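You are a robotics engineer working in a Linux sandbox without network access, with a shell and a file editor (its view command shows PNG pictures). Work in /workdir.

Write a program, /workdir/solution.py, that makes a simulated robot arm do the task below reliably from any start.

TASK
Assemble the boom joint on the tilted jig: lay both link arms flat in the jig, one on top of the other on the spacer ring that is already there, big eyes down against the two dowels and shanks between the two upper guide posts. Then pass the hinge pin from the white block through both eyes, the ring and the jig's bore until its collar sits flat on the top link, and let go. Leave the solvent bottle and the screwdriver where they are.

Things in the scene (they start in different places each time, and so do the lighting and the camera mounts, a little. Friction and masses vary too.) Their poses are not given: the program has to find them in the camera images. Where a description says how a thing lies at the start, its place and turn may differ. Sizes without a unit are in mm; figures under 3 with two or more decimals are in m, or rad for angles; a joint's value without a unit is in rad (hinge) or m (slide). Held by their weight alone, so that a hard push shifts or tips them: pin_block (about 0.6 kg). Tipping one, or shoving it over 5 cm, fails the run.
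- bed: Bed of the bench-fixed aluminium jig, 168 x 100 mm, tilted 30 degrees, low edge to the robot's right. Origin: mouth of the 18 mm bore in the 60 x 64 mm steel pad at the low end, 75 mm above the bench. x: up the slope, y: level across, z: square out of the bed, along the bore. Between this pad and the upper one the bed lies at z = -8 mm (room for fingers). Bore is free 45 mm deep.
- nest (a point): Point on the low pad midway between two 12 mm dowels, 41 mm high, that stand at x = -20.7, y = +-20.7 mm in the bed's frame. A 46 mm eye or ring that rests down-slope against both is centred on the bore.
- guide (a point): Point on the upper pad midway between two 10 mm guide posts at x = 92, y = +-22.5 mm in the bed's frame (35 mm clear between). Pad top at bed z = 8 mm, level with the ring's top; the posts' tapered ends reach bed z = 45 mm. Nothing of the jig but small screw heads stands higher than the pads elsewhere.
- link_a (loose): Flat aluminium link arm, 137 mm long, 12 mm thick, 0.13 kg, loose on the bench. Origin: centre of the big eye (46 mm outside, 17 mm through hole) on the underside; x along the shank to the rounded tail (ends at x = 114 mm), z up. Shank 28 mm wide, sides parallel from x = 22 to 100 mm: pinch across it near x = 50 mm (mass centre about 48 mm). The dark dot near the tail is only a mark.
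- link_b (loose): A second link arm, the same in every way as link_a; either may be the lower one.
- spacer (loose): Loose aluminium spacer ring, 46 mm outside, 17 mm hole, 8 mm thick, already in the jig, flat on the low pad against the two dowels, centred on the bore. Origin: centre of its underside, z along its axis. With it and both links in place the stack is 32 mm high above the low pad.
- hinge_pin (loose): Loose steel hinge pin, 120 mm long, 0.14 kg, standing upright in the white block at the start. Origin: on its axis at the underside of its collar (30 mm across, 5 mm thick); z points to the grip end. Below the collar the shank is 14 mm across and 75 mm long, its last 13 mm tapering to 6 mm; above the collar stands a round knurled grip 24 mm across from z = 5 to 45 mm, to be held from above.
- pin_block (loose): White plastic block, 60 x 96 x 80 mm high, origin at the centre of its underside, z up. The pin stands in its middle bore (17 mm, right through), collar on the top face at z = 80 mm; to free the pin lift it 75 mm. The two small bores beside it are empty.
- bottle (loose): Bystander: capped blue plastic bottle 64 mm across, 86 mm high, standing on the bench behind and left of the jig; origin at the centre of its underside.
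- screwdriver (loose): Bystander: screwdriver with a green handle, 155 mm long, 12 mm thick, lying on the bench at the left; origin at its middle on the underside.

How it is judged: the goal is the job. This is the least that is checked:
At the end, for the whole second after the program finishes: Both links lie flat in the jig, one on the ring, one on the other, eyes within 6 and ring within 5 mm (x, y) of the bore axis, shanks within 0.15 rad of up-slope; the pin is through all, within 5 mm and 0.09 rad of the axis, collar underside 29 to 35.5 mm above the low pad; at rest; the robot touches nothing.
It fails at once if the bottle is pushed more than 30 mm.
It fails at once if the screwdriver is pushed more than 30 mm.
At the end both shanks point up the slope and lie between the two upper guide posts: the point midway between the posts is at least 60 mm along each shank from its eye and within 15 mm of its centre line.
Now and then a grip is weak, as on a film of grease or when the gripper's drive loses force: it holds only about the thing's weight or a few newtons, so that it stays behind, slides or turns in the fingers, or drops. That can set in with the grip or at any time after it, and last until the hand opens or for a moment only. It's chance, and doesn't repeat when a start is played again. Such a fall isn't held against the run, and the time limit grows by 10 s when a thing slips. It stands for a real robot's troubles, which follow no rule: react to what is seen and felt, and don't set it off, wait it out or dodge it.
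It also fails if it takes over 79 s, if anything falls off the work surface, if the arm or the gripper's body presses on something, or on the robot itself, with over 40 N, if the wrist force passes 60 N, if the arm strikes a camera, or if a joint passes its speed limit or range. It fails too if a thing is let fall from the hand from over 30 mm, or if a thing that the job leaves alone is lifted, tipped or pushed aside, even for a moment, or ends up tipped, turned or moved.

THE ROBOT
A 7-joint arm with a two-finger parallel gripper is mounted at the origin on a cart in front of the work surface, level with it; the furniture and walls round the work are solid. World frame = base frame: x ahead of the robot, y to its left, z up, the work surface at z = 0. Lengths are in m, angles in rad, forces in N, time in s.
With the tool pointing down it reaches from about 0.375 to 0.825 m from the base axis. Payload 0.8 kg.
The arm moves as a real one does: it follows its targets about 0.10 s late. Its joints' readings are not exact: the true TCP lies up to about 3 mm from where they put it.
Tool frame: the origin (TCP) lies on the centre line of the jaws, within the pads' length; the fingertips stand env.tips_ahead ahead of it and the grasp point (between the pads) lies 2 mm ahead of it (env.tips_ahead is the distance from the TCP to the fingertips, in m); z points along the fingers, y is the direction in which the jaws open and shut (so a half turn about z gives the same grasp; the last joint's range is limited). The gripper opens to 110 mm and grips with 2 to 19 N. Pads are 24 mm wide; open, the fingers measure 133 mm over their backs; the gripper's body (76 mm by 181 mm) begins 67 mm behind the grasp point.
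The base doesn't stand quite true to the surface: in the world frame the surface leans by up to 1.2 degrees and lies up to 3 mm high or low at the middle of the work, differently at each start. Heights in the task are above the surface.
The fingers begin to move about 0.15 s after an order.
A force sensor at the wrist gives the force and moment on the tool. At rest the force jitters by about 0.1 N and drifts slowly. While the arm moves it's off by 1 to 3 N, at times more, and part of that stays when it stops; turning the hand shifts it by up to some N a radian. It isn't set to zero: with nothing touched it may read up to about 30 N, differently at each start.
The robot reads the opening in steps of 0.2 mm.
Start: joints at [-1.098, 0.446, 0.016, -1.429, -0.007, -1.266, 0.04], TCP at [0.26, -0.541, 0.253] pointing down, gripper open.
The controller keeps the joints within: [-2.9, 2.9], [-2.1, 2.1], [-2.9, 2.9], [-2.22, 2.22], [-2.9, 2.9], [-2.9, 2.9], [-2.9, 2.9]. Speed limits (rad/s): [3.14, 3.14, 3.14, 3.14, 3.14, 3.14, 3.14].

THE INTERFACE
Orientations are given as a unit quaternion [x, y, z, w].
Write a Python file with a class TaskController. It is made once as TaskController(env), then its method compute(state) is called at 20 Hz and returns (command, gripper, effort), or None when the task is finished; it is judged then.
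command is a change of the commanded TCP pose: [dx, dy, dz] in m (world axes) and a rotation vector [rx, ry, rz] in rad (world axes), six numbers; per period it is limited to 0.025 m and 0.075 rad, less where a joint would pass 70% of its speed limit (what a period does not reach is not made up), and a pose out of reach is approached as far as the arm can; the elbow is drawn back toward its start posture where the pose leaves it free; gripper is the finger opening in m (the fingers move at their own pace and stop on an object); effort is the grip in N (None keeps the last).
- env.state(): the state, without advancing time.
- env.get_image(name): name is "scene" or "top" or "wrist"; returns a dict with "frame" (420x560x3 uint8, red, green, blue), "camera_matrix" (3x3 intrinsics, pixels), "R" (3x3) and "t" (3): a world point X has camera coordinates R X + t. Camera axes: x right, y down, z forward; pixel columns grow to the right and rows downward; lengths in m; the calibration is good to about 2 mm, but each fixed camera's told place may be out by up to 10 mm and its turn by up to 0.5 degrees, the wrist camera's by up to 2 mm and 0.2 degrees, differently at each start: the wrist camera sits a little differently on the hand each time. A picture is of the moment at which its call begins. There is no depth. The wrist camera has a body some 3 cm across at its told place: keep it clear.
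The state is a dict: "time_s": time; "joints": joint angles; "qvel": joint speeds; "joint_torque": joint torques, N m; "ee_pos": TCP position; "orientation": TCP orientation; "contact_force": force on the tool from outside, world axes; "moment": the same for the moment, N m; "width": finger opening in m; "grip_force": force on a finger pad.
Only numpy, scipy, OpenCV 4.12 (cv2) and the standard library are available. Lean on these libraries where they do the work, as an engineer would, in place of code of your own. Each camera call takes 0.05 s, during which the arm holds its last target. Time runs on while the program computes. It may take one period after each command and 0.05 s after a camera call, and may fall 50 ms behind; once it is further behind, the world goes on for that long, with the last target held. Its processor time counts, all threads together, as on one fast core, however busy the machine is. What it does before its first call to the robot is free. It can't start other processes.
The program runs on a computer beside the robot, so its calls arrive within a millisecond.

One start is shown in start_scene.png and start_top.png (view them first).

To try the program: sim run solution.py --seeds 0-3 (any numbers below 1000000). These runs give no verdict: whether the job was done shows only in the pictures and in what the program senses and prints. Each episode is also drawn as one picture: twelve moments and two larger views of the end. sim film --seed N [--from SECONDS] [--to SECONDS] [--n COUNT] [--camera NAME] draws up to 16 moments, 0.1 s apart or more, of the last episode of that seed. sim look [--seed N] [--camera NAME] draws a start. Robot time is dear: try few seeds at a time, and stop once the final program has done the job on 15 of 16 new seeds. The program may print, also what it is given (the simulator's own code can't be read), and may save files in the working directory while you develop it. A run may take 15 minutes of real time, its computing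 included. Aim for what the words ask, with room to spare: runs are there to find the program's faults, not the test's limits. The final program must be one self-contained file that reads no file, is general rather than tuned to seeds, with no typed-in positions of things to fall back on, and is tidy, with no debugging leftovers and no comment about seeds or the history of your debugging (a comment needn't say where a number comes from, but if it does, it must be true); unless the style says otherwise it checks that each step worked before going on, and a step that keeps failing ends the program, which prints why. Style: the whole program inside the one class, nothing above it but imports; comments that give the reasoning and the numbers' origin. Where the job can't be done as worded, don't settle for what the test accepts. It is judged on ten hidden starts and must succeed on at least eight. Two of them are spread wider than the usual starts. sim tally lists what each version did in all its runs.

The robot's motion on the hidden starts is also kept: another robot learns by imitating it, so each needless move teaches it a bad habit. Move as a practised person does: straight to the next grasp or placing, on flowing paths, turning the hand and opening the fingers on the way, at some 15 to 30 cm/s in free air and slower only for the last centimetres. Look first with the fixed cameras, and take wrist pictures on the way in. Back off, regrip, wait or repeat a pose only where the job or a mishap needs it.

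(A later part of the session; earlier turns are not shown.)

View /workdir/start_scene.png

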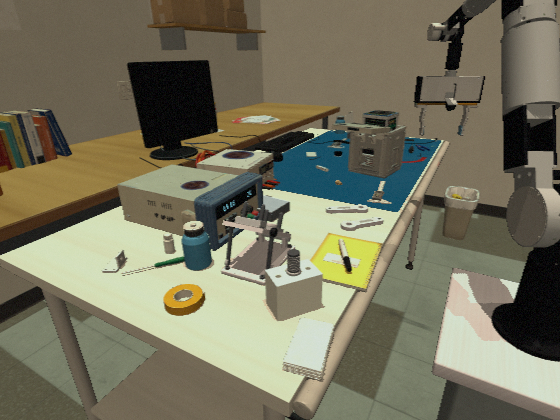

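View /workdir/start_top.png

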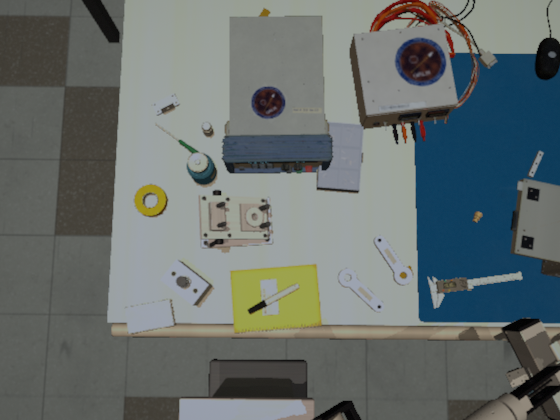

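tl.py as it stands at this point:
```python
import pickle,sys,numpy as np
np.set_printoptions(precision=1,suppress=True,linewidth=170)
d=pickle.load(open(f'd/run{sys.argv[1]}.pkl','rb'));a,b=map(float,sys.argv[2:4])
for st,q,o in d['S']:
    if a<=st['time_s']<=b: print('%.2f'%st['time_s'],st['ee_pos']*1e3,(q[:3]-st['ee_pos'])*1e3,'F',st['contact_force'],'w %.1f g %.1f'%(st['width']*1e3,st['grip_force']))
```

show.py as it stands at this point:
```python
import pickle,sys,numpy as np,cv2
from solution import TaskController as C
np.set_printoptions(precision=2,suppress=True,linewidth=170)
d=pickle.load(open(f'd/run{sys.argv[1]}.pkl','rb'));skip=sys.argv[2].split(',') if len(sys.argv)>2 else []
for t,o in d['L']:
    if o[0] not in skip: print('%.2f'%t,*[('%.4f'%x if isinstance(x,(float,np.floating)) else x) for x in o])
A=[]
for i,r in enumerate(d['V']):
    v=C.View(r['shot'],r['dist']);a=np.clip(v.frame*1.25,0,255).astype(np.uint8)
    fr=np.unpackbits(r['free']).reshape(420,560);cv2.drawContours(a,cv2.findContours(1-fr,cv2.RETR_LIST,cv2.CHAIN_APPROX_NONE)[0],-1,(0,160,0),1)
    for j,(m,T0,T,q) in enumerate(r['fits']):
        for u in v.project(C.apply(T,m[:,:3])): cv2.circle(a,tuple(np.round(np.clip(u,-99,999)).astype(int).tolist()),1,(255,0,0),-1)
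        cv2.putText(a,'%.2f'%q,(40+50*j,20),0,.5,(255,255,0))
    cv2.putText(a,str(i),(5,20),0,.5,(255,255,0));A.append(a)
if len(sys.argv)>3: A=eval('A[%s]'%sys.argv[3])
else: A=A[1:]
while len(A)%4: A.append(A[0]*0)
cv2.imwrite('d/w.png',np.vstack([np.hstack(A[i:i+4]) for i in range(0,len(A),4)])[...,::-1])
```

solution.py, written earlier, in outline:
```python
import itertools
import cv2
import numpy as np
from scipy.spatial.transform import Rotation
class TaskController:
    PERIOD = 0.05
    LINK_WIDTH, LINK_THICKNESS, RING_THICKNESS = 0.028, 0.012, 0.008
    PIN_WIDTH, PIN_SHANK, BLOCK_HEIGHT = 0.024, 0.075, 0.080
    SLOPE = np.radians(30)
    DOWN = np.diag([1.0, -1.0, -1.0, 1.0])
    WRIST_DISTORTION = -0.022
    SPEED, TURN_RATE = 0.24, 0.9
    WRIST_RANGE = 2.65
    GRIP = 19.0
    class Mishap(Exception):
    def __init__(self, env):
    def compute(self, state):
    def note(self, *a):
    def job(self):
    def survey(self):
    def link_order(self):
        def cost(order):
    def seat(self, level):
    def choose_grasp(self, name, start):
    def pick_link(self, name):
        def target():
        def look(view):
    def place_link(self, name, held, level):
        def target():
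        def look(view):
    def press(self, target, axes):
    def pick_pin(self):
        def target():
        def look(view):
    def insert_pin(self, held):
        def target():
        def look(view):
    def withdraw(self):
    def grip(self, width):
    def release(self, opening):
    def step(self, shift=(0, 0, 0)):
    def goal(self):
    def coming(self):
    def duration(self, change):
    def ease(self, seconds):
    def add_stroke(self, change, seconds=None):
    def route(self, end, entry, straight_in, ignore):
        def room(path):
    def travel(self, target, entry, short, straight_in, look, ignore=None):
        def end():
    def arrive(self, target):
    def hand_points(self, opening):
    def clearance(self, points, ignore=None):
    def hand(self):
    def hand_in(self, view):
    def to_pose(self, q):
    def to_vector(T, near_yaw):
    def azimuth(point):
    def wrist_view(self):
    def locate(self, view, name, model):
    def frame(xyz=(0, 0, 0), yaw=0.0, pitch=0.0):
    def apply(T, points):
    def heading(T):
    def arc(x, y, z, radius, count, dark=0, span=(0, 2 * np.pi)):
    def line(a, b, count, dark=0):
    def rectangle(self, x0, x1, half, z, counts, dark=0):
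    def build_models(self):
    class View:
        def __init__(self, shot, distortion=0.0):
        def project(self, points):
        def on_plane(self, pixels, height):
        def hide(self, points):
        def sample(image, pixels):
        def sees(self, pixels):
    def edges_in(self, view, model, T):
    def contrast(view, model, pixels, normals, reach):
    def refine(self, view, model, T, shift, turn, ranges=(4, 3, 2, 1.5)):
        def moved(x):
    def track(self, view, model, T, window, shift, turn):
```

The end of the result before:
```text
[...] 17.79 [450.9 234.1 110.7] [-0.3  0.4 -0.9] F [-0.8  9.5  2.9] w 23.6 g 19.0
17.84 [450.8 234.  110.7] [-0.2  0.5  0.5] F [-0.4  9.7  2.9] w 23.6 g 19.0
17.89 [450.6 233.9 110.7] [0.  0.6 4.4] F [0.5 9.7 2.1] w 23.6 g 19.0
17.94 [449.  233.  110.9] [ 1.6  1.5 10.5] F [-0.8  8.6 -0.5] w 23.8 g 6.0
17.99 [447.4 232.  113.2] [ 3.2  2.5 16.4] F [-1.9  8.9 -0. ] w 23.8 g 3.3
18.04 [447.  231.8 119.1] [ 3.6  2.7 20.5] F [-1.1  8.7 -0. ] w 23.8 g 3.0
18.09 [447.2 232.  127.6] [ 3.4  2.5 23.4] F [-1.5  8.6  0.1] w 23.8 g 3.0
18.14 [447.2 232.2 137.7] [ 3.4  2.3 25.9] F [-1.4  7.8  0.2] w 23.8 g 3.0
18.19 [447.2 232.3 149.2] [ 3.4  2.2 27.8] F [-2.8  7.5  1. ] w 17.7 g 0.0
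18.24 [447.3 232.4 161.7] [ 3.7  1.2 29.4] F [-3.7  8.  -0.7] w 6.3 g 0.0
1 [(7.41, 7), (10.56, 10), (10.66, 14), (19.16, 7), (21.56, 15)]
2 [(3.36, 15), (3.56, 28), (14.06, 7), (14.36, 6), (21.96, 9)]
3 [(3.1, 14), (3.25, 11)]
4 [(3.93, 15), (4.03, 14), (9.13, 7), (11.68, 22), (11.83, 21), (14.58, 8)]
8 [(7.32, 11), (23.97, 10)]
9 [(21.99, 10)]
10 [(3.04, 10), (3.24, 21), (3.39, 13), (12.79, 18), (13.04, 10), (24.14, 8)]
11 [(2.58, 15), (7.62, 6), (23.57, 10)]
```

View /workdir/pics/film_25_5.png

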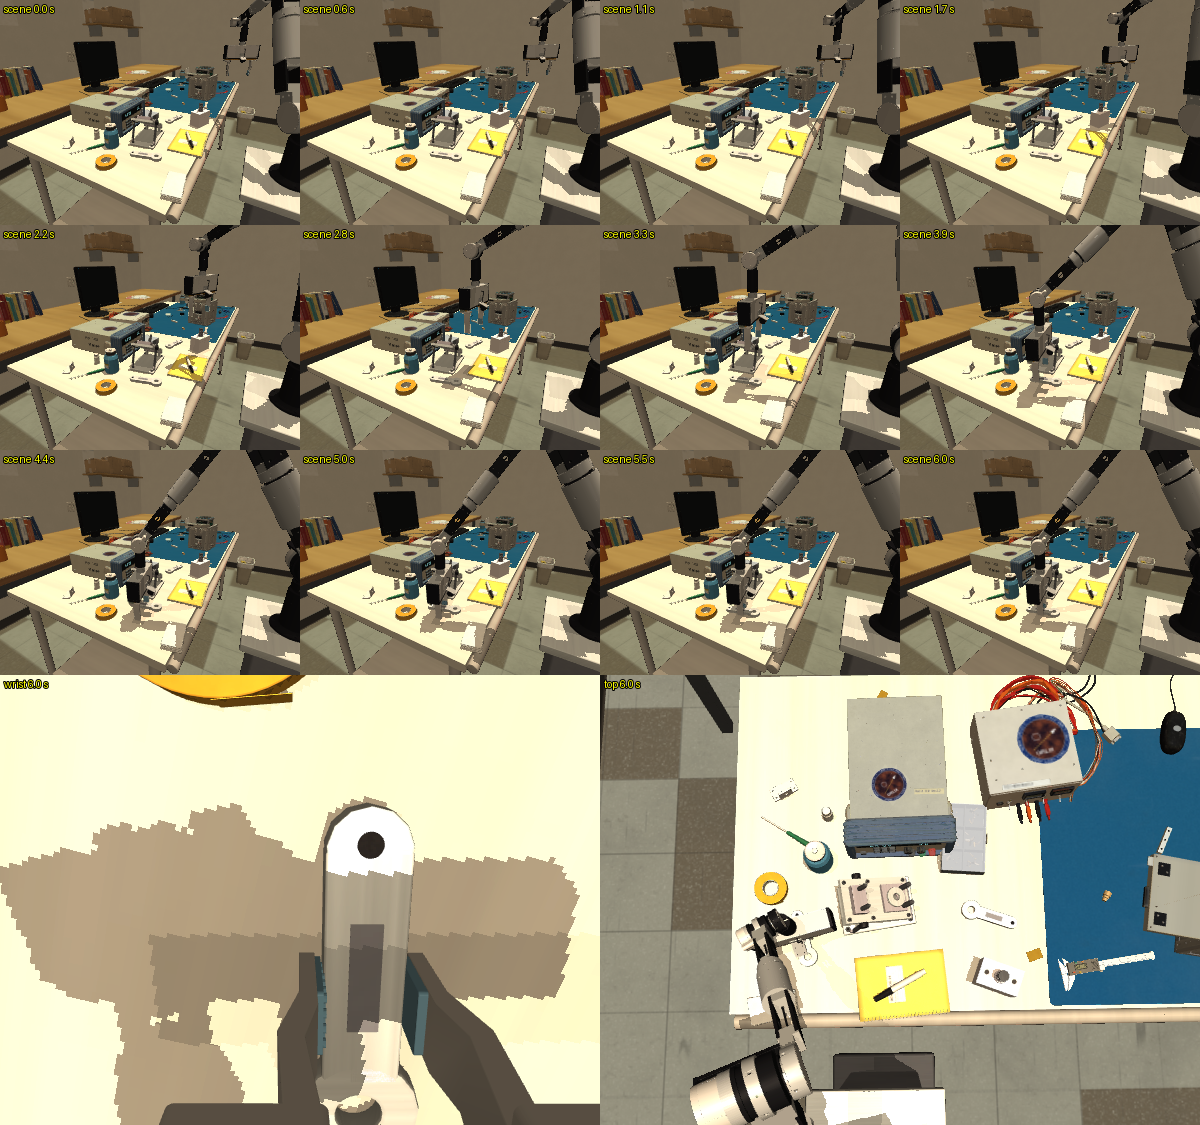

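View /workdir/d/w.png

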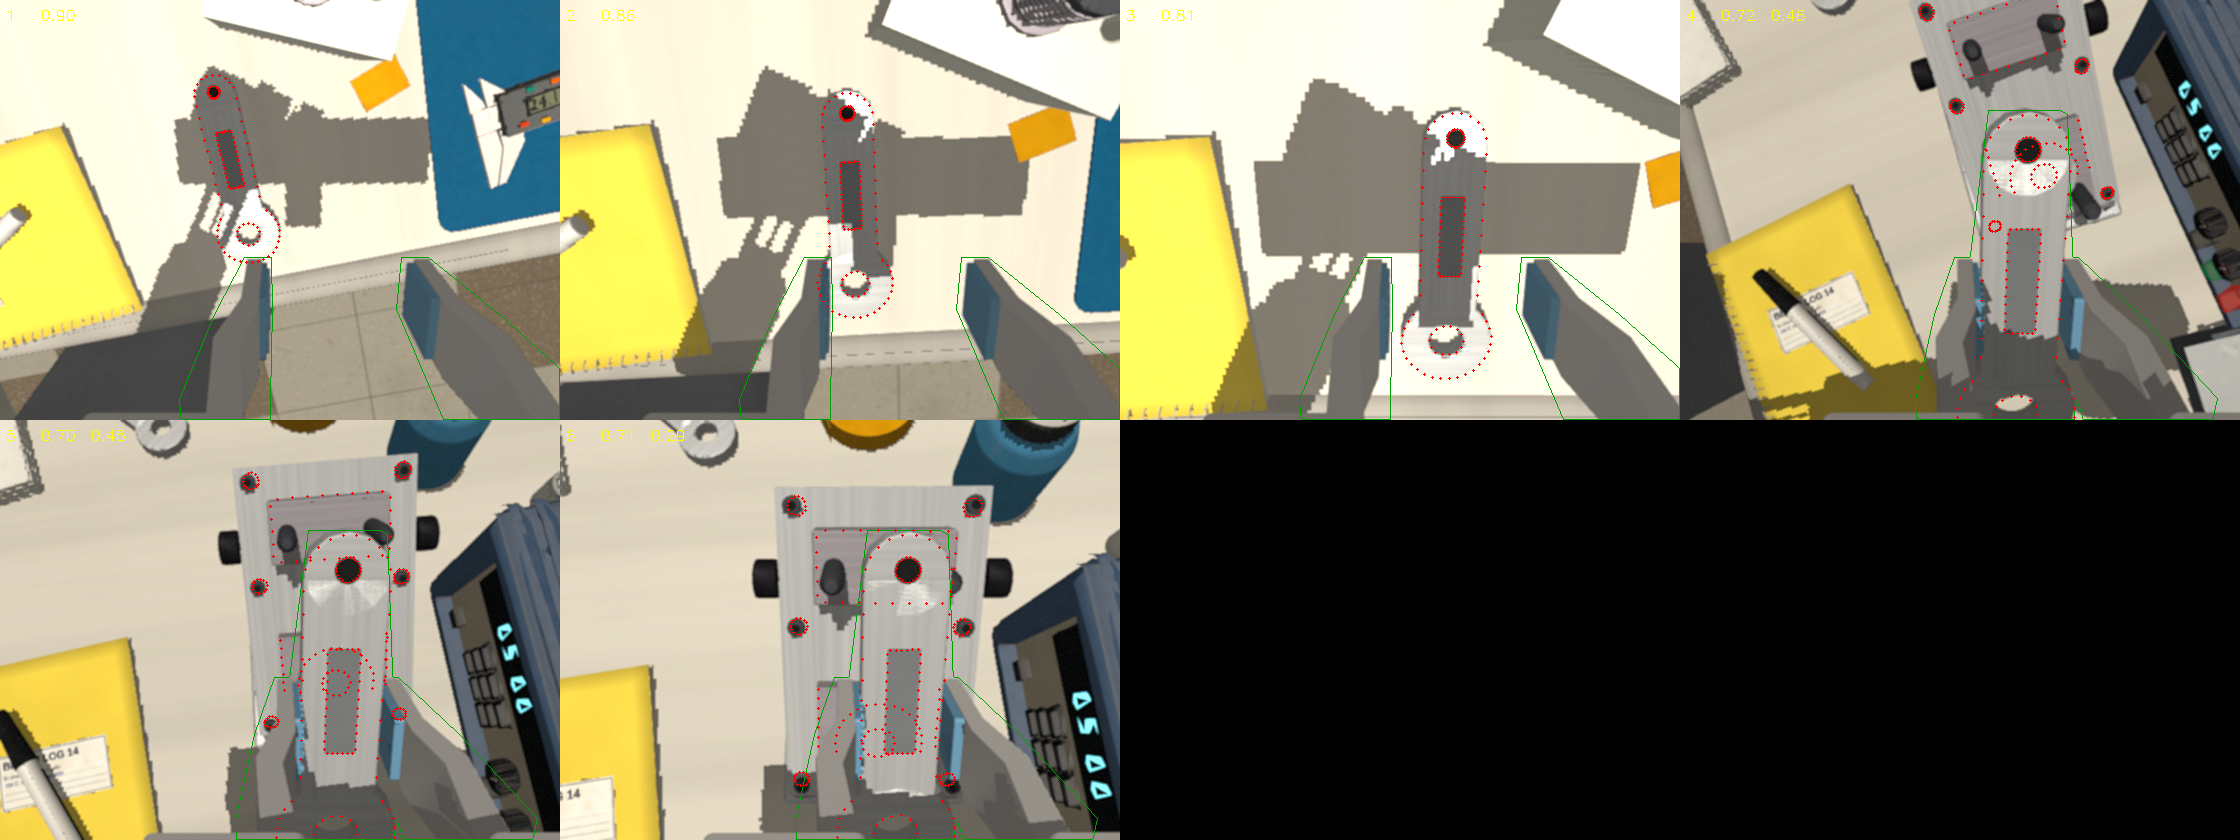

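```bash
cd /workdir; cat > weak.py <<'E'
import pickle,sys,numpy as np
for s in sys.argv[1:]:
    d=pickle.load(open(f'd/run{s}.pkl','rb'));on=False;o=[]
    for st,q,op in d['S']:
        if op>0: on=False
        elif st['grip_force']>15 and not on: on=True;o.append('|grip %.1f'%st['time_s'])
        elif on and st['grip_force']<15: o.append('%.2f:%.1f/%.0f'%(st['time_s'],st['grip_force'],st['ee_pos'][2]*1e3))
    print(s,*o[:22])
E
python3 weak.py $(seq 0 11)
cat > cal.py <<'E'
import pickle,numpy as np,cv2
from solution import TaskController as C
c=C.__new__(C);c.build_models()
def rect(v,T,z,xr,yr,s):
    X,Y=np.meshgrid(np.arange(*xr,s),np.arange(*yr,s));uv=v.project(c.apply(T,np.stack([X,Y,X*0+z],-1).reshape(-1,3)/1e3)).reshape(*X.shape,2).astype(np.float32)
    a=cv2.remap(v.frame,uv,None,cv2.INTER_CUBIC);a=np.clip(a*(230/np.percentile(a,97)),0,255).astype(np.uint8)
    for t in np.arange(-150,150,5):
        for q in np.arange(-150,150,5): cv2.circle(a,(int(round((t-xr[0])/s)),int(round((q-yr[0])/s))),0 if t%10 or q%10 else 1,(255,0,0),-1)
    return a
A=[];B=[]
for s in (1,2,3,4,6,8,9,10):
    d=pickle.load(open(f'd/run{s}.pkl','rb'))
    r=d['V'][6];v=C.View(r['shot'],r['dist']);T=r['fits'][1][2]
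    A.append(np.hstack([rect(v,T,-5,(x-9,x+9),(y-9,y+9),.1) for x,y,_ in c.screws]))
    bl=[r for r in d['V'] if r['fits'] and len(r['fits'][0][0])==len(c.block_model)]
    if bl: r=bl[-1];v=C.View(r['shot'],r['dist']);T=r['fits'][0][2];B.append(np.hstack([rect(v,T,80,(-54,54),(-36,36),.3),rect(v,T,125,(-18,18),(-18,18),.15)]))
A=np.vstack(A);B=np.vstack(B[:6]);cv2.imwrite('d/w.png',np.hstack([A,B])[...,::-1])
E
python3 cal.py
```

View /workdir/d/w.png

```text
0 |grip 3.7 |grip 11.6 |grip 19.1
1 |grip 3.4 |grip 10.7 |grip 19.1 20.21:14.5/264 20.26:12.8/262
2 |grip 3.7 |grip 11.0 |grip 17.0
3 |grip 3.2
4 |grip 4.1 |grip 11.8
5
6 |grip 2.8 |grip 10.8 |grip 17.7 17.94:6.0/111 17.99:3.3/113 18.04:3.0/119 18.09:3.0/128 18.14:3.0/138 18.19:0.0/149 18.24:0.0/162
7 |grip 3.6 3.71:10.4/13 3.76:7.6/14 3.81:7.4/18 3.86:1.7/24 3.91:0.0/33
8 |grip 3.4 |grip 11.9 |grip 19.1
9 |grip 3.1 |grip 9.9 10.14:14.8/26 10.19:14.7/33 10.24:14.7/41 10.29:14.7/48 10.34:14.7/56 10.39:14.7/61 10.44:14.7/66 10.49:14.7/69 10.54:14.7/71 10.59:14.7/73 10.64:14.7/75 10.69:14.7/77 10.74:14.7/79 10.79:14.7/82 10.84:14.7/84 10.89:14.7/87 10.94:14.7/90 10.99:14.7/93 11.04:14.7/97 11.09:14.7/100
10 |grip 3.4 |grip 13.1 |grip 19.6
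11 |grip 3.0 |grip 11.7 |grip 19.2
```

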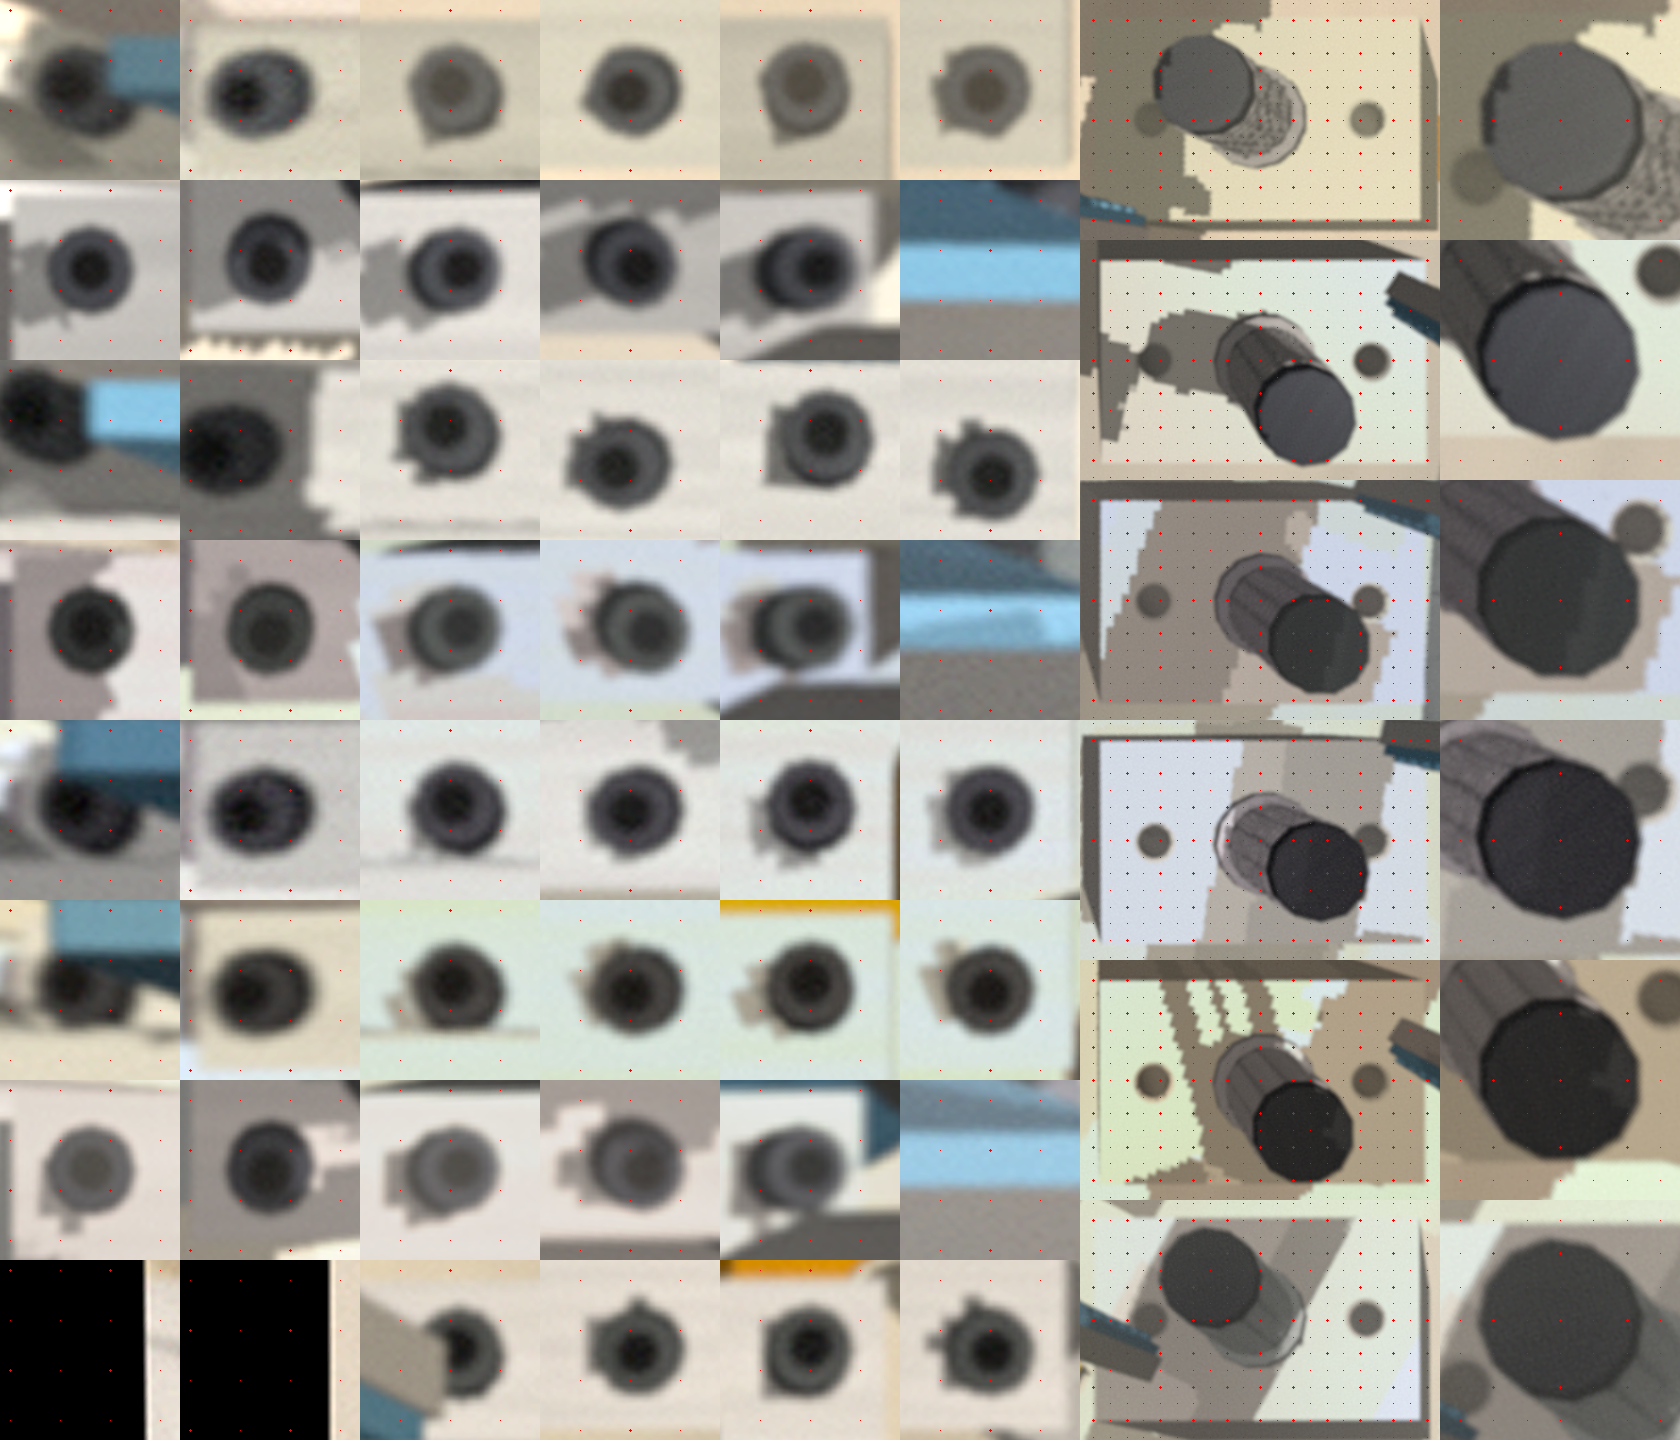

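```bash
cd /workdir; cat > cal2.py <<'E'
import pickle,numpy as np,cv2
from solution import TaskController as C
from scipy.spatial.transform import Rotation as Ro
np.set_printoptions(precision=2,suppress=True,linewidth=170)
c=C.__new__(C);c.build_models();arc,line,rectangle=c.arc,c.line,c.rectangle
def link(m):
    dx,dr,s0,s1,sw,re,rh,rt,hw=m
    return np.vstack([arc(0,0,12,re,24,span=(.75,2*np.pi-.75)),arc(0,0,12,rh,14),arc(100,0,12,rt,10,span=(-1.5,1.5)),line((22,-hw,12),(100,-hw,12),10),line((100,hw,12),(22,hw,12),10),arc(dx,0,12,dr,20,1),rectangle(s0,s1,sw,12,(12,6),1)])
def jig(m):
    a,b,cc,y,z,r,rs,p0,p1,pw,lw,lx,rr,rh=m
    return np.vstack([arc(x,s*y,z,r,14,1) for x in(a,b,cc) for s in(1,-1)]+[arc(x,s*y,z,rs,8,1) for x in(a,b,cc) for s in(1,-1)]+[line((-10,-lw,0),(30,-lw,0),7),line((30,lw,0),(-10,lw,0),7),line((lx,-32,0),(lx,32,0),7),rectangle(p0,p1,pw,8,(5,8)),arc(0,0,8,rr,18,span=(-1.9,1.9)),arc(0,0,8,rh,14)])
def walls(M,v,T,idx,h):
    M=M.copy();cam=c.apply(np.linalg.inv(T),v.centre);n=np.c_[M[:,4],-M[:,3]];f=((cam[:2]-M[:,:2])*n).sum(1)>0;f[idx:]=False;M[f,2]-=h;return M
def offs(v,M,T):
    px,n=c.edges_in(v,M,T);s=np.arange(-2.5,2.51,.25);pr=v.sample(v.rgb,px[:,None]+s[:,None]*n[:,None]);sl=pr[:,4:]-pr[:,:-4]
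    sl=np.where(M[:,6:7]>0,sl.mean(-1),np.sqrt((sl**2).mean(-1)));k=sl.argmax(1);r=np.arange(len(k));ok=(k>0)&(k<sl.shape[1]-1);k=np.clip(k,1,sl.shape[1]-2)
    a,b,d=sl[r,k-1],sl[r,k],sl[r,k+1];o=s[k+2]+.25*.5*(a-d)/np.minimum(a-2*b+d,-1e-6)
    return px,n,o,ok*v.sees(px)*np.clip(b/pr.mean((1,2))/.05,0,1)
def bundle(fn,m,views,fix,post=lambda M,v,T:M,k1=-.022,freek=True):
    m=np.array(m,float)
    for it in range(6):
        H=np.zeros((len(m)+1,)*2);g=np.zeros(len(m)+1)
        for V in views:
            v=V['v'];v.distortion=k1;M=post(fn(m),v,V['T']);V['T'],V['q']=c.refine(v,M,V['T'],.005,(.01,.01,.03),(4,3,2,1.5) if it==0 else (1.5,1.5));T=V['T']
            if V['q']<.55: continue
            px,n,o,w=offs(v,M,T);w=w/(1+(o/.5)**2)**2
            Jm=[((v.project(c.apply(T,post(fn(m+.01*e),v,T)[:,:3]))-px)*n).sum(1)/.01 for e in np.eye(len(m))]
            v.distortion=k1+1e-3;Jm.append(((v.project(c.apply(T,M[:,:3]))-px)*n).sum(1)/1e-3);v.distortion=k1;Jm=np.clip(np.array(Jm).T,-100,100)
            Jp=[]
            for e in np.eye(6):
                D=np.eye(4);D[:3,3]=e[:3]*1e-5;D[:3,:3]=Ro.from_rotvec(e[3:]*1e-5).as_matrix();Jp.append(((v.project(c.apply(T@D,M[:,:3]))-px)*n).sum(1)/1e-5)
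            Jp=np.array(Jp).T;A=(Jp.T*w)@Jp+np.diag([0,0,0,1e3,1e3,0]);B=(Jp.T*w)@Jm;S=B.T@np.linalg.inv(A)
            H+=(Jm.T*w)@Jm-S@B;g+=(Jm.T*w)@o-S@((Jp.T*w)@o)
        P=np.r_[[1e6 if i in fix else .5 for i in range(len(m))],1 if freek else 1e12];d=np.linalg.solve(H+np.diag(P),g);m+=d[:-1];k1+=d[-1]
    print(m,'k1 %.4f'%k1,np.percentile([V['q'] for V in views],[5,25,50]));return m,k1
LV=[];JV=[]
for s in range(12):
    d=pickle.load(open(f'd/run{s}.pkl','rb'));S=d['S'];P=np.array([x[0]['ee_pos'] for x in S]);ts=np.array([x[0]['time_s'] for x in S]);grp=0;last=None
    for r in d['V'][1:]:
        if not r['fits']: continue
        v=C.View(r['shot'],r['dist']);v.free=np.unpackbits(r['free']).reshape(420,560);i=np.linalg.norm(P-r['hand'][:3,3],axis=1).argmin();vel=(P[i]-P[i-1])/(ts[i]-ts[i-1])
        m,T0,T,q=r['fits'][-1];kind=len(m)
        if kind!=last: grp+=1;last=kind
        V=dict(v=v,T=T,vel=vel,g=(s,grp),hand=r['hand'])
        if kind==len(c.link_model): LV.append(V)
        elif kind==len(c.jig_model)+len(c.ring_model): JV.append(V)
def reg(views,ctr):
    A=[];y=[]
    for g in set(V['g'] for V in views):
        W=[V for V in views if V['g']==g and V['q']>.55]
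        if len(W)<2: continue
        p=np.array([c.apply(V['T'],ctr) for V in W]);ray=p-np.array([V['v'].centre for V in W]);vel=np.array([V['vel'] for V in W])
        f=lambda x:(x-x.mean(0)).ravel();A.append(np.c_[f(ray),f(vel)]);y.append(f(p))
    A=np.vstack(A);y=np.concatenate(y);x=np.linalg.lstsq(A,y,rcond=None)[0];print('scale err %.4f latency %.4f rms %.2f -> %.2f'%(*x,y.std()*1e3,(y-A@x).std()*1e3), 'se',np.sqrt(np.diag(np.linalg.inv(A.T@A)))*(y-A@x).std()*1e3)
m,k1=bundle(jig,[-32,60,120,42,-4,4.3,2.3,76,110,32,32,30,22.8,8.5],JV,[3],lambda M,v,T:walls(M,v,T,84,.004));reg(JV,(.05,0,0))
m,k1=bundle(link,[103,3.9,36,76,5.5,22.8,8.5,13.9,14],LV,[7],k1=k1,freek=False);reg(LV,(.05,0,.012))
E
OMP_NUM_THREADS=1 python3 cal2.py
```

```text
[-32.16  60.71 119.83  42.    -3.7    4.15   1.99  76.36 110.38  32.2   32.03  30.89  22.1    8.68] k1 -0.0032 [0.53 0.77 0.83]
scale err 0.0064 latency 0.0017 rms 0.37 -> 0.34 se [2.05 0.82]
[102.61   3.94  36.    76.27   5.47  22.47   8.7   13.9   13.69] k1 -0.0032 [0.1  0.23 0.84]
scale err 0.2663 latency 0.2193 rms 32.89 -> 27.59 se [60.17 35.4 ]
```

```bash
cd /workdir; sed -i 's/if kind==len(c.link_model): LV/if kind==len(c.link_model) and T[2,3]<.03 and len(r["fits"])==1: LV/' cal2.py; sed -i 's/m,k1=bundle(jig,\(.*\)\.004));reg/m,k1=bundle(jig,\1.004),k1=0,freek=False);reg/' cal2.py
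cat >> cal2.py <<'E'
m,k1=bundle(link,m,LV,[7,6],k1=k1,freek=True);reg(LV,(.05,0,.012))
for k in (0,-.02):
  m,k1=bundle(link,[103,3.9,36,76,5.5,22.8,8.5,13.9,14],LV,[0,7],k1=k,freek=False);reg(LV,(.05,0,.012))
  for V in LV[:24]: print(V['g'],round(V['q'],2),V['T'][:3,3]*1e3,round(V['v'].centre[2],3),V['vel'])
E
OMP_NUM_THREADS=1 python3 cal2.py
```

```text
[-32.11  60.76 119.89  42.    -3.56   4.15   1.99  76.39 110.36  32.22  32.05  30.92  22.13   8.7 ] k1 -0.0000 [0.49 0.75 0.82]
scale err 0.0060 latency 0.0016 rms 0.37 -> 0.34 se [2.06 0.82]
[102.58   3.94  35.98  76.27   5.47  22.5    8.7   13.9   13.66] k1 -0.0000 [0.6  0.84 0.87]
scale err 0.0196 latency -0.0004 rms 0.69 -> 0.47 se [1.39 0.72]
[102.52   3.94  36.01  76.24   5.46  22.42   8.7   13.9   13.57] k1 -0.0112 [0.62 0.84 0.87]
scale err 0.0185 latency 0.0003 rms 0.68 -> 0.48 se [1.46 0.75]
[103.     3.95  36.17  76.59   5.49  22.59   8.72  13.9   13.69] k1 -0.0000 [0.62 0.82 0.86]
scale err 0.0260 latency -0.0012 rms 0.82 -> 0.48 se [1.43 0.74]
(0, 1) 0.91 [ 502.2  -271.47   -0.78] 0.286 [ 0.16  0.12 -0.07]
(0, 1) 0.89 [ 501.82 -272.53   -0.52] 0.249 [ 0.09  0.1  -0.17]
(0, 1) 0.89 [ 502.   -272.89    0.09] 0.21 [ 0.    0.01 -0.17]
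(0, 3) 0.95 [435.32 208.27   3.52] 0.313 [-0.06  0.15 -0.23]
(0, 3) 0.93 [435.41 208.1    4.46] 0.26 [-0.05  0.06 -0.23]
(0, 3) 0.89 [435.78 208.25   5.36] 0.214 [-0.01  0.   -0.19]
(1, 1) 0.87 [ 546.82 -350.91   -0.21] 0.289 [ 0.22  0.11 -0.08]
(1, 1) 0.9 [ 546.03 -352.02    0.2 ] 0.247 [ 0.16  0.03 -0.19]
(1, 1) 0.88 [ 545.87 -352.37    0.51] 0.21 [ 0.06  0.02 -0.15]
(1, 3) 0.83 [463.5  173.22  -1.8 ] 0.32 [-0.07  0.22 -0.21]
(1, 3) 0.69 [463.31 172.88   1.16] 0.257 [-0.05  0.12 -0.29]
(1, 3) 0.82 [463.25 172.83   1.96] 0.213 [ 0.    0.03 -0.18]
(2, 1) 0.87 [ 493.28 -225.44   -7.21] 0.292 [ 0.1   0.15 -0.06]
(2, 1) 0.84 [ 493.48 -226.83   -5.93] 0.242 [ 0.04  0.1  -0.2 ]
(2, 1) 0.86 [ 493.64 -227.27   -4.39] 0.204 [ 0.01  0.01 -0.17]
(2, 3) 0.69 [ 592.18 -356.48   -6.56] 0.272 [ 0.   -0.28 -0.09]
(2, 3) 0.77 [ 592.   -354.94   -6.64] 0.245 [ 0.01 -0.17 -0.18]
(2, 3) 0.9 [ 592.91 -355.65   -2.34] 0.209 [ 0.   -0.04 -0.17]
(3, 1) 0.89 [ 367.05 -268.68   -8.94] 0.312 [ 0.1   0.17 -0.18]
(3, 1) 0.84 [ 367.22 -269.51   -8.74] 0.251 [ 0.05  0.14 -0.27]
(3, 1) 0.88 [ 367.6  -269.95   -7.92] 0.202 [ 0.01  0.02 -0.2 ]
(4, 1) 0.84 [ 458.16 -276.9     0.6 ] 0.292 [ 0.07  0.09 -0.05]
(4, 1) 0.84 [ 458.08 -277.67    1.49] 0.25 [ 0.06  0.06 -0.16]
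(4, 1) 0.89 [ 458.3  -277.43    3.26] 0.213 [ 0.    0.01 -0.17]
[103.     3.95  36.18  76.57   5.49  22.61   8.75  13.9   13.7 ] k1 -0.0200 [0.62 0.81 0.86]
scale err 0.0237 latency 0.0003 rms 0.86 -> 0.59 se [1.78 0.92]
(0, 1) 0.87 [ 502.4  -271.52   -0.07] 0.286 [ 0.16  0.12 -0.07]
(0, 1) 0.91 [ 501.85 -272.49   -0.28] 0.249 [ 0.09  0.1  -0.17]
(0, 1) 0.89 [ 501.99 -272.89    0.38] 0.21 [ 0.    0.01 -0.17]
(0, 3) 0.95 [435.33 208.3    3.68] 0.313 [-0.06  0.15 -0.23]
(0, 3) 0.93 [435.4  208.13   4.59] 0.26 [-0.05  0.06 -0.23]
(0, 3) 0.91 [435.81 208.33   5.57] 0.214 [-0.01  0.   -0.19]
(1, 1) 0.85 [ 547.02 -351.14    0.85] 0.289 [ 0.22  0.11 -0.08]
(1, 1) 0.91 [ 546.12 -352.03    0.42] 0.247 [ 0.16  0.03 -0.19]
(1, 1) 0.88 [ 545.84 -352.39    0.81] 0.21 [ 0.06  0.02 -0.15]
(1, 3) 0.83 [463.5  173.23  -1.89] 0.32 [-0.07  0.22 -0.21]
(1, 3) 0.67 [463.09 173.02   2.15] 0.257 [-0.05  0.12 -0.29]
(1, 3) 0.8 [463.07 172.92   2.51] 0.213 [ 0.    0.03 -0.18]
(2, 1) 0.87 [ 493.5  -225.48   -6.35] 0.292 [ 0.1   0.15 -0.06]
(2, 1) 0.84 [ 493.58 -226.75   -5.6 ] 0.242 [ 0.04  0.1  -0.2 ]
(2, 1) 0.88 [ 493.7  -227.19   -4.2 ] 0.204 [ 0.01  0.01 -0.17]
(2, 3) 0.76 [ 592.2  -356.63   -5.97] 0.272 [ 0.   -0.28 -0.09]
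(2, 3) 0.78 [ 592.01 -354.97   -6.35] 0.245 [ 0.01 -0.17 -0.18]
(2, 3) 0.9 [ 593.08 -355.83   -1.73] 0.209 [ 0.   -0.04 -0.17]
(3, 1) 0.89 [ 367.21 -268.83   -8.11] 0.312 [ 0.1   0.17 -0.18]
(3, 1) 0.84 [ 367.29 -269.47   -8.52] 0.251 [ 0.05  0.14 -0.27]
(3, 1) 0.86 [ 367.6  -269.93   -7.63] 0.202 [ 0.01  0.02 -0.2 ]
(4, 1) 0.86 [ 457.99 -276.78    0.47] 0.292 [ 0.07  0.09 -0.05]
(4, 1) 0.85 [ 458.14 -277.58    1.85] 0.25 [ 0.06  0.06 -0.16]
(4, 1) 0.89 [ 458.29 -277.39    3.34] 0.213 [ 0.    0.01 -0.17]
```

```bash
cd /workdir; cat >> cal2.py <<'E'
print('----')
m,k1=bundle(link,[102.58,3.94,35.98,76.27,5.47,22.5,8.7,13.9,13.66],LV,[0,7],k1=0,freek=False)
for s in range(12):
    d=pickle.load(open(f'd/run{s}.pkl','rb'));S=d['S']
    G=sorted(set(V['g'] for V in LV if V['g'][0]==s));starts=[i for i in range(1,len(S)) if S[i][2]==0 and S[i-1][2]>0]
    for g,i in zip(G,starts):
        W=[V for V in LV if V['g']==g];j=min(i+4,len(S)-1);st=S[j][0];H=np.eye(4);H[:3,:3]=Ro.from_quat(st['orientation']).as_matrix()
        hv=[r for r in d['V'][1:] if len(r['fits'])==2][3*G.index(g):][:1];hz=np.nan
        if hv:
            r=hv[0];v=C.View(r['shot']);T,q=c.refine(v,link(m),r['fits'][0][2],.01,(.005,.02,.01));hz=(np.linalg.inv(r['hand'])@T)[2,3]*1e3
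        print(g,'est',np.array([V['T'][2,3] for V in W])*1e3,'tip %.1f'%(st['ee_pos'][2]*1e3-14),'dFz %.1f'%(st['contact_force'][2]-S[i-4][0]['contact_force'][2]),'tilt %.2f'%np.arccos(-H[2,2]),'held gap %.1f'%(hz-14))
E
OMP_NUM_THREADS=1 python3 cal2.py | sed -n '/----/,$p'
```

```text
----
[102.58   3.93  36.02  76.29   5.47  22.44   8.73  13.9   13.58] k1 -0.0000 [0.62 0.84 0.87]
(0, 1) est [0.32 0.27 0.92] tip 2.6 dFz 2.3 tilt 0.00 held gap 0.7
(0, 3) est [4.81 5.46 6.1 ] tip 8.3 dFz 0.0 tilt 0.00 held gap 1.7
(1, 1) est [0.96 1.1  1.31] tip 3.5 dFz -0.6 tilt 0.00 held gap 1.6
(1, 3) est [-0.82  4.51  2.81] tip 2.6 dFz 7.3 tilt 0.01 held gap -0.3
(2, 1) est [-6.   -4.77 -3.36] tip -2.0 dFz 23.5 tilt 0.01 held gap -0.6
(2, 3) est [-3.06 -5.32 -1.17] tip -1.6 dFz 0.4 tilt 0.00 held gap 0.9
(3, 1) est [-7.64 -7.78 -7.07] tip -5.0 dFz 12.7 tilt 0.01 held gap 0.8
(4, 1) est [0.84 2.55 3.86] tip 7.2 dFz 11.6 tilt 0.01 held gap 1.5
(4, 3) est [2.32 1.28 2.68] tip 5.4 dFz 19.7 tilt 0.01 held gap 1.3
(5, 1) est [-0.56  0.6   1.3 ] tip 5.8 dFz 20.2 tilt 0.00 held gap nan
(6, 1) est [3.99 4.69 4.97] tip 6.4 dFz 0.3 tilt 0.00 held gap 0.6
(6, 3) est [4.86 3.56 3.72] tip 6.9 dFz -0.3 tilt 0.00 held gap 2.5
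(7, 1) est [-3.04 -2.95 -2.72] tip -0.5 dFz 8.0 tilt 0.00 held gap nan
(8, 1) est [-1.8  -0.37  0.47] tip 2.4 dFz 4.2 tilt 0.00 held gap 0.7
(8, 3) est [-2.85 -1.3  -0.49] tip 1.7 dFz 0.7 tilt 0.00 held gap 0.4
(9, 1) est [-0.61  0.55  1.57] tip 3.8 dFz 0.1 tilt 0.00 held gap 0.1
(9, 3) est [1.55 2.8  3.42] tip 6.0 dFz 0.9 tilt 0.00 held gap 1.5
(10, 1) est [-13.34  -1.45  -1.11] tip 3.6 dFz 18.1 tilt 0.30 held gap -10.8
(10, 3) est [2.78 3.28 3.74] tip 7.3 dFz 7.7 tilt 0.00 held gap 2.8
(11, 1) est [-10.25  -4.89  -5.39] tip 2.4 dFz 0.5 tilt 0.30 held gap 19.0
(11, 3) est [-9.72 -9.16 -3.97] tip 1.9 dFz 0.2 tilt 0.30 held gap -9.5
```

```bash
cd /workdir; python3 tl.py 1 18.9 20.5; python3 tl.py 8 19.1 20; for s in 1 2 9; do python3 show.py $s grip,arrive,press,slide,grasp,route,locate,held | awk 'NR%4==0' ; done; python3 show.py 8 grip,arrive,insert,grasp,route,locate,held
```

```text
18.91 [ 463.6 -337.3  108. ] [-0.3  0.5 -0.9] F [ 0.6 -7.2 -3. ] w 41.3 g 0.0
18.96 [ 463.6 -337.3  107.8] [-0.2  0.5 -0.7] F [ 0.7 -7.1 -3. ] w 34.6 g 0.0
19.01 [ 463.5 -337.2  107.6] [-0.1  0.4 -0.5] F [ 0.5 -7.1 -2.9] w 27.7 g 0.0
19.06 [ 463.3 -337.3  107.6] [ 0.   0.5 -0.4] F [ 0.  -6.5 -1.2] w 23.6 g 19.0
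19.11 [ 463.3 -337.4  107.5] [ 0.   0.6 -0.4] F [-1.  -5.9  1.7] w 23.6 g 19.0
19.16 [ 463.4 -337.4  107.5] [-0.   0.6  1. ] F [-1.5 -5.3  3.4] w 23.6 g 19.0
19.21 [ 463.3 -337.4  107.6] [0.  0.6 5. ] F [ 0.4 -7.1 -1.1] w 23.6 g 19.0
19.26 [ 462.6 -336.6  108.1] [ 0.7 -0.2 10.6] F [ 1.1 -7.6 -5.2] w 23.6 g 19.0
19.31 [ 461.1 -335.8  110.7] [ 2.2 -1.  16.2] F [ 1.6 -9.5 -5.7] w 23.6 g 19.0
19.36 [ 459.7 -334.9  115.9] [ 3.7 -1.9 20.6] F [ 1.2 -7.7 -6.5] w 23.6 g 19.0
19.41 [ 459.4 -334.4  124.1] [ 4.  -2.3 23.4] F [ 1.1 -8.2 -5.5] w 23.6 g 19.0
19.46 [ 459.5 -334.5  134.1] [ 3.8 -2.2 25.1] F [ 1.2 -8.  -5. ] w 23.6 g 19.0
19.51 [ 459.7 -334.7  145.2] [ 3.6 -2.1 26.3] F [ 0.8 -6.7 -4.8] w 23.6 g 19.0
19.56 [ 459.9 -334.7  156.9] [ 3.5 -2.1 26.9] F [ 0.9 -7.5 -5.4] w 23.6 g 19.0
19.61 [ 460.  -334.7  169.2] [ 4.2 -1.4 27.3] F [-0.1 -7.6 -4.6] w 23.6 g 19.0
19.66 [ 460.4 -334.3  181.7] [ 6.4  0.2 27.7] F [-1.6 -7.6 -4.1] w 23.6 g 19.0
19.71 [ 461.4 -333.3  194.4] [ 9.4  2.3 27.6] F [-0.9 -8.3 -3.8] w 23.6 g 19.0
19.76 [ 463.8 -331.8  207.3] [12.4  4.8 26.9] F [ 0.7 -8.3 -3.6] w 23.6 g 19.0
19.81 [ 468.  -328.8  219.9] [14.7  6.9 25.3] F [ 1.6 -8.6 -4.3] w 23.6 g 19.0
19.86 [ 473.6 -324.7  232.3] [16.6  8.6 22.5] F [-0.2 -7.6 -5. ] w 23.6 g 19.0
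19.91 [ 480.4 -319.8  244.6] [18.1 10.5 17.1] F [ 0.1 -7.1 -3.7] w 23.6 g 19.0
19.96 [ 488.3 -314.2  254.8] [18.8 13.1 10.2] F [ 0.2 -7.2 -3.1] w 23.6 g 19.0
20.01 [ 496.9 -307.4  261.7] [19.2 15.6  4.1] F [-0.3 -8.2 -3.3] w 23.6 g 19.0
20.06 [ 505.8 -299.4  265.2] [19.5 17.7  0.3] F [-1.4 -7.3 -3.3] w 23.6 g 19.0
20.11 [ 514.7 -290.2  266.3] [19.8 19.3 -1.9] F [-0.4 -7.  -4.9] w 23.6 g 19.0
20.16 [ 523.6 -280.5  265.8] [20.  20.9 -3.4] F [-0.3 -6.8 -3.6] w 23.6 g 19.0
20.21 [ 532.3 -270.6  264.4] [20.1 22.5 -4.6] F [ 0.3 -6.3 -4.4] w 23.6 g 14.5
20.26 [ 541.  -260.1  262.2] [19.8 23.6 -5.9] F [ 1.6 -6.7 -4.7] w 23.6 g 12.8
20.36 [ 555.4 -241.8  256.6] [13.2 16.6 -4.1] F [ 0.9 -7.4 -5.7] w 23.6 g 19.0
20.41 [ 560.3 -234.6  254.8] [15.3 20.3 -6.5] F [-0.7 -8.  -6.1] w 23.6 g 19.0
20.46 [ 566.9 -225.9  252.3] [14.9 21.8 -8.4] F [ 1.7 -8.2 -7. ] w 23.6 g 19.0
19.12 [ 386.2 -262.6  105.7] [ 0.1  1.  -1. ] F [5.  6.9 6.6] w 23.6 g 19.0
19.17 [ 386.2 -262.5  105.7] [ 0.1  0.9 -1. ] F [4.8 6.8 6.5] w 23.6 g 19.0
19.22 [ 386.3 -262.4  105.7] [0.1 0.9 0.4] F [4.9 6.8 6.4] w 23.6 g 19.0
19.27 [ 386.2 -262.2  105.7] [0.1 0.7 4.3] F [5.8 6.6 5.7] w 23.6 g 19.0
19.32 [ 384.9 -261.1  105.9] [ 1.5 -0.5 10.3] F [5.4 6.5 3.6] w 23.6 g 19.0
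19.37 [ 383.6 -259.9  108.3] [ 2.7 -1.7 16.2] F [7.2 6.4 3.1] w 23.6 g 19.0
19.42 [ 382.4 -258.5  113.7] [ 3.9 -3.  20.7] F [5.  7.4 4.2] w 23.6 g 19.0
19.47 [ 382.3 -258.1  121.8] [ 4.1 -3.5 24.1] F [5.  6.8 4.4] w 23.6 g 19.0
19.52 [ 382.5 -258.   131.8] [ 3.8 -3.5 26.6] F [5.8 6.2 3.6] w 23.6 g 19.0
19.57 [ 383.  -257.9  143.3] [ 3.4 -3.7 28.6] F [5.1 6.  2.7] w 23.6 g 19.0
19.62 [ 383.4 -257.8  155.9] [ 3.8 -3.  30.1] F [2.9 7.6 4.3] w 23.6 g 19.0
19.67 [ 383.9 -257.6  169.3] [ 5.8 -1.  31.1] F [5.  6.7 5.8] w 23.6 g 19.0
19.72 [ 384.8 -256.6  183.4] [ 8.9  1.6 31.6] F [4.2 8.2 6.5] w 23.6 g 19.0
19.77 [ 386.8 -255.3  197.8] [12.3  4.9 31.5] F [3.8 5.9 4.9] w 23.6 g 19.0
19.82 [ 390.7 -252.1  212.4] [15.   7.7 31. ] F [3.7 6.5 5.5] w 23.6 g 19.0
19.87 [ 396.4 -247.5  226.7] [17.   9.9 29.8] F [4.8 7.1 5.4] w 23.6 g 19.0
19.92 [ 403.3 -241.8  240.4] [18.8 11.9 28.1] F [4.9 7.2 5.7] w 23.6 g 19.0
19.97 [ 411.3 -235.   254. ] [20.3 13.5 25.3] F [4.6 6.4 5.9] w 23.6 g 19.0
21.11 insert [-0.4   0.17 -0.08] [  0.05   0.03 -79.51]
21.31 insert [-0.59  0.44  0.07] [ -0.38   0.21 -73.04]
19.46 insert [-0.03 -0.1  -0.05] [ -0.16   0.15 -79.76]
19.66 insert [ 0.07 -0.42  0.27] [ -1.52   0.78 -72.27]
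19.86 insert [0.05 0.32 0.26] [ -0.67   0.24 -66.37]
20.06 insert [0.4  0.05 0.44] [ -0.16  -0.1  -60.52]
20.26 insert [ 0.29 -0.22  0.36] [  0.    -0.21 -54.56]
20.46 insert [ 1.26 -0.58  0.62] [  0.66  -0.37 -42.84]
20.66 insert [ 1.92 -1.62  0.95] [  0.96  -0.39 -31.23]
20.86 insert [ 0.88 -0.92  0.81] [  0.4   -0.31 -18.64]
21.06 insert [ 2.13 -1.64  0.84] [ 0.09 -0.2  -7.03]
21.26 insert [ 1.99 -1.17  0.29] [-0.23 -0.27 -2.31]
21.46 insert [ 0.7  -0.55  0.61] [-0.33 -0.19  0.53]
21.66 insert [ 0.55 -0.    0.69] [-0.52 -0.19  3.57]
19.54 insert [-0.75 -0.28  0.08] [  0.11   0.17 -80.15]
19.74 insert [ 0.25 -0.22  0.87] [ -0.68   0.17 -73.12]
19.94 insert [-0.03  0.    0.49] [ -1.05   0.09 -66.48]
20.14 insert [ 0.35 -0.23  0.14] [ -1.39   0.09 -60.1 ]
20.34 insert [-0.31 -0.52 -0.02] [ -1.39   0.34 -54.16]
20.54 insert [ 0.15 -0.97  0.63] [ -0.71   0.16 -42.38]
20.74 insert [ 1.1  -1.57  0.92] [  0.26   0.27 -31.19]
20.94 insert [ 0.49 -2.76  1.13] [  0.03   0.3  -18.83]
21.14 insert [ 0.34 -2.62  0.37] [-0.07  0.3  -7.15]
21.34 insert [-0.33 -2.23  1.09] [-0.17  0.32 -2.36]
21.54 insert [-0.7  -1.5   0.43] [-0.32  0.28  0.57]
21.74 insert [-1.19 -1.4   0.6 ] [-0.49  0.3   3.5 ]
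6.72 press [0. 0. 0.] [-0.26  0.28 -7.05] [ -0.37   0.33 -14.78]
6.77 press [ 1.02  0.6  -0.38] [-0.27 -0.14 -6.28] [ -0.38  -0.04 -10.49]
6.82 press [ 0.47  0.74 -0.04] [-0.19 -0.22 -5.43] [-0.35 -0.18 -7.71]
6.87 press [0.44 0.71 0.16] [-0.1  -0.03 -4.77] [-0.24 -0.14 -6.17]
6.92 press [0.83 0.43 0.42] [ 0.01  0.09 -3.94] [-0.07  0.02 -5.34]
6.97 press [0.64 0.5  0.51] [ 0.09  0.01 -3.26] [ 0.06  0.02 -4.66]
7.02 press [0.68 0.39 0.17] [ 0.13 -0.03 -2.61] [ 0.16  0.   -4.01]
7.07 press [0.4  0.28 0.01] [ 0.13 -0.02 -1.94] [ 0.2  -0.02 -3.34]
7.12 press [0.95 0.38 0.02] [ 0.12 -0.03 -1.24] [ 0.19 -0.05 -2.64]
7.17 press [0.85 0.36 0.42] [ 0.09 -0.05 -0.52] [ 0.16 -0.06 -1.92]
7.22 press [0.63 1.06 0.83] [ 0.06 -0.05  0.2 ] [ 0.12 -0.07 -1.2 ]
7.27 press [0.87 0.33 5.84] [ 0.14 -0.07  0.61] [ 0.19 -0.09 -0.79]
7.32 slide [ 2.2  -0.48 11.84] [ 0.31 -0.14 -1.72] [ 0.32 -0.15 -0.72]
7.37 slide [1.88 0.2  9.25] [ 1.54 -0.28 -2.96] [ 0.84 -0.28 -0.76]
7.42 slide [ 1.3  -0.09  6.24] [ 2.7  -0.65 -1.68] [ 1.3  -0.65 -0.79]
7.47 slide [ 1.35 -0.24  4.67] [ 3.07 -1.25 -1.44] [ 1.67 -1.25 -0.81]
7.52 slide [ 1.51 -0.8   3.57] [ 3.27 -1.6  -1.25] [ 1.87 -1.6  -0.85]
7.57 slide [ 2.09 -0.25  3.24] [ 3.33 -1.59 -1.12] [ 1.93 -1.59 -0.85]
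7.62 slide [ 2.15 -0.09  2.92] [ 3.58 -1.45 -1.04] [ 2.18 -1.45 -0.85]
7.67 slide [ 2.49 -0.35  2.33] [ 3.97 -1.13 -1.05] [ 2.57 -1.13 -0.89]
7.72 slide [ 3.09 -0.72  1.64] [ 4.42 -0.74 -1.06] [ 3.02 -0.74 -0.95]
15.12 press [0. 0. 0.] [ 0.69  0.22 -8.53] [  0.73   0.25 -16.15]
15.17 press [ 0.04  0.1  -0.16] [ 0.03 -0.07 -7.48] [  0.27   0.02 -11.7 ]
15.22 press [ 0.23  0.63 -0.17] [-0.5  -0.16 -6.15] [-0.27 -0.11 -8.48]
15.27 press [0.41 0.16 0.13] [-0.66  0.03 -5.08] [-0.79 -0.04 -6.49]
15.32 press [0.35 0.47 0.51] [-0.8   0.27 -3.92] [-1.15  0.23 -5.32]
15.37 press [0.21 0.55 0.51] [-0.91  0.43 -3.1 ] [-1.34  0.52 -4.5 ]
15.42 press [0.21 0.29 0.78] [-0.91  0.49 -2.32] [-1.42  0.7  -3.72]
15.47 press [0.48 0.61 1.06] [-0.9   0.45 -1.49] [-1.44  0.73 -2.89]
15.52 press [0.76 0.51 1.14] [-0.68  0.3  -0.7 ] [-1.22  0.58 -2.1 ]
15.57 press [0.74 0.48 2.49] [-0.22  0.1  -0.12] [-0.69  0.33 -1.52]
15.62 slide [0.86 0.35 3.66] [ 0.12  0.14 -2.43] [-0.08  0.23 -1.43]
15.67 slide [0.52 0.22 2.58] [ 1.22  0.01 -3.44] [ 0.52  0.01 -1.63]
15.72 slide [0.39 0.31 1.82] [ 2.43 -0.17 -1.96] [ 1.03 -0.17 -1.8 ]
15.77 slide [-0.33  0.19  2.  ] [ 2.92 -0.42 -1.79] [ 1.52 -0.42 -1.73]
15.82 slide [0.53 0.45 3.4 ] [ 3.4  -0.79 -1.58] [ 2.   -0.79 -1.54]
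15.87 slide [ 1.97 -1.14  5.07] [ 3.54 -0.84 -1.45] [ 2.14 -0.84 -1.33]
15.92 slide [ 2.8  -2.13  6.41] [ 3.61 -0.88 -1.44] [ 2.21 -0.88 -1.16]
19.17 pin [  -0.87   -1.44   26.39   -0.05   -0.05 -179.97]
```

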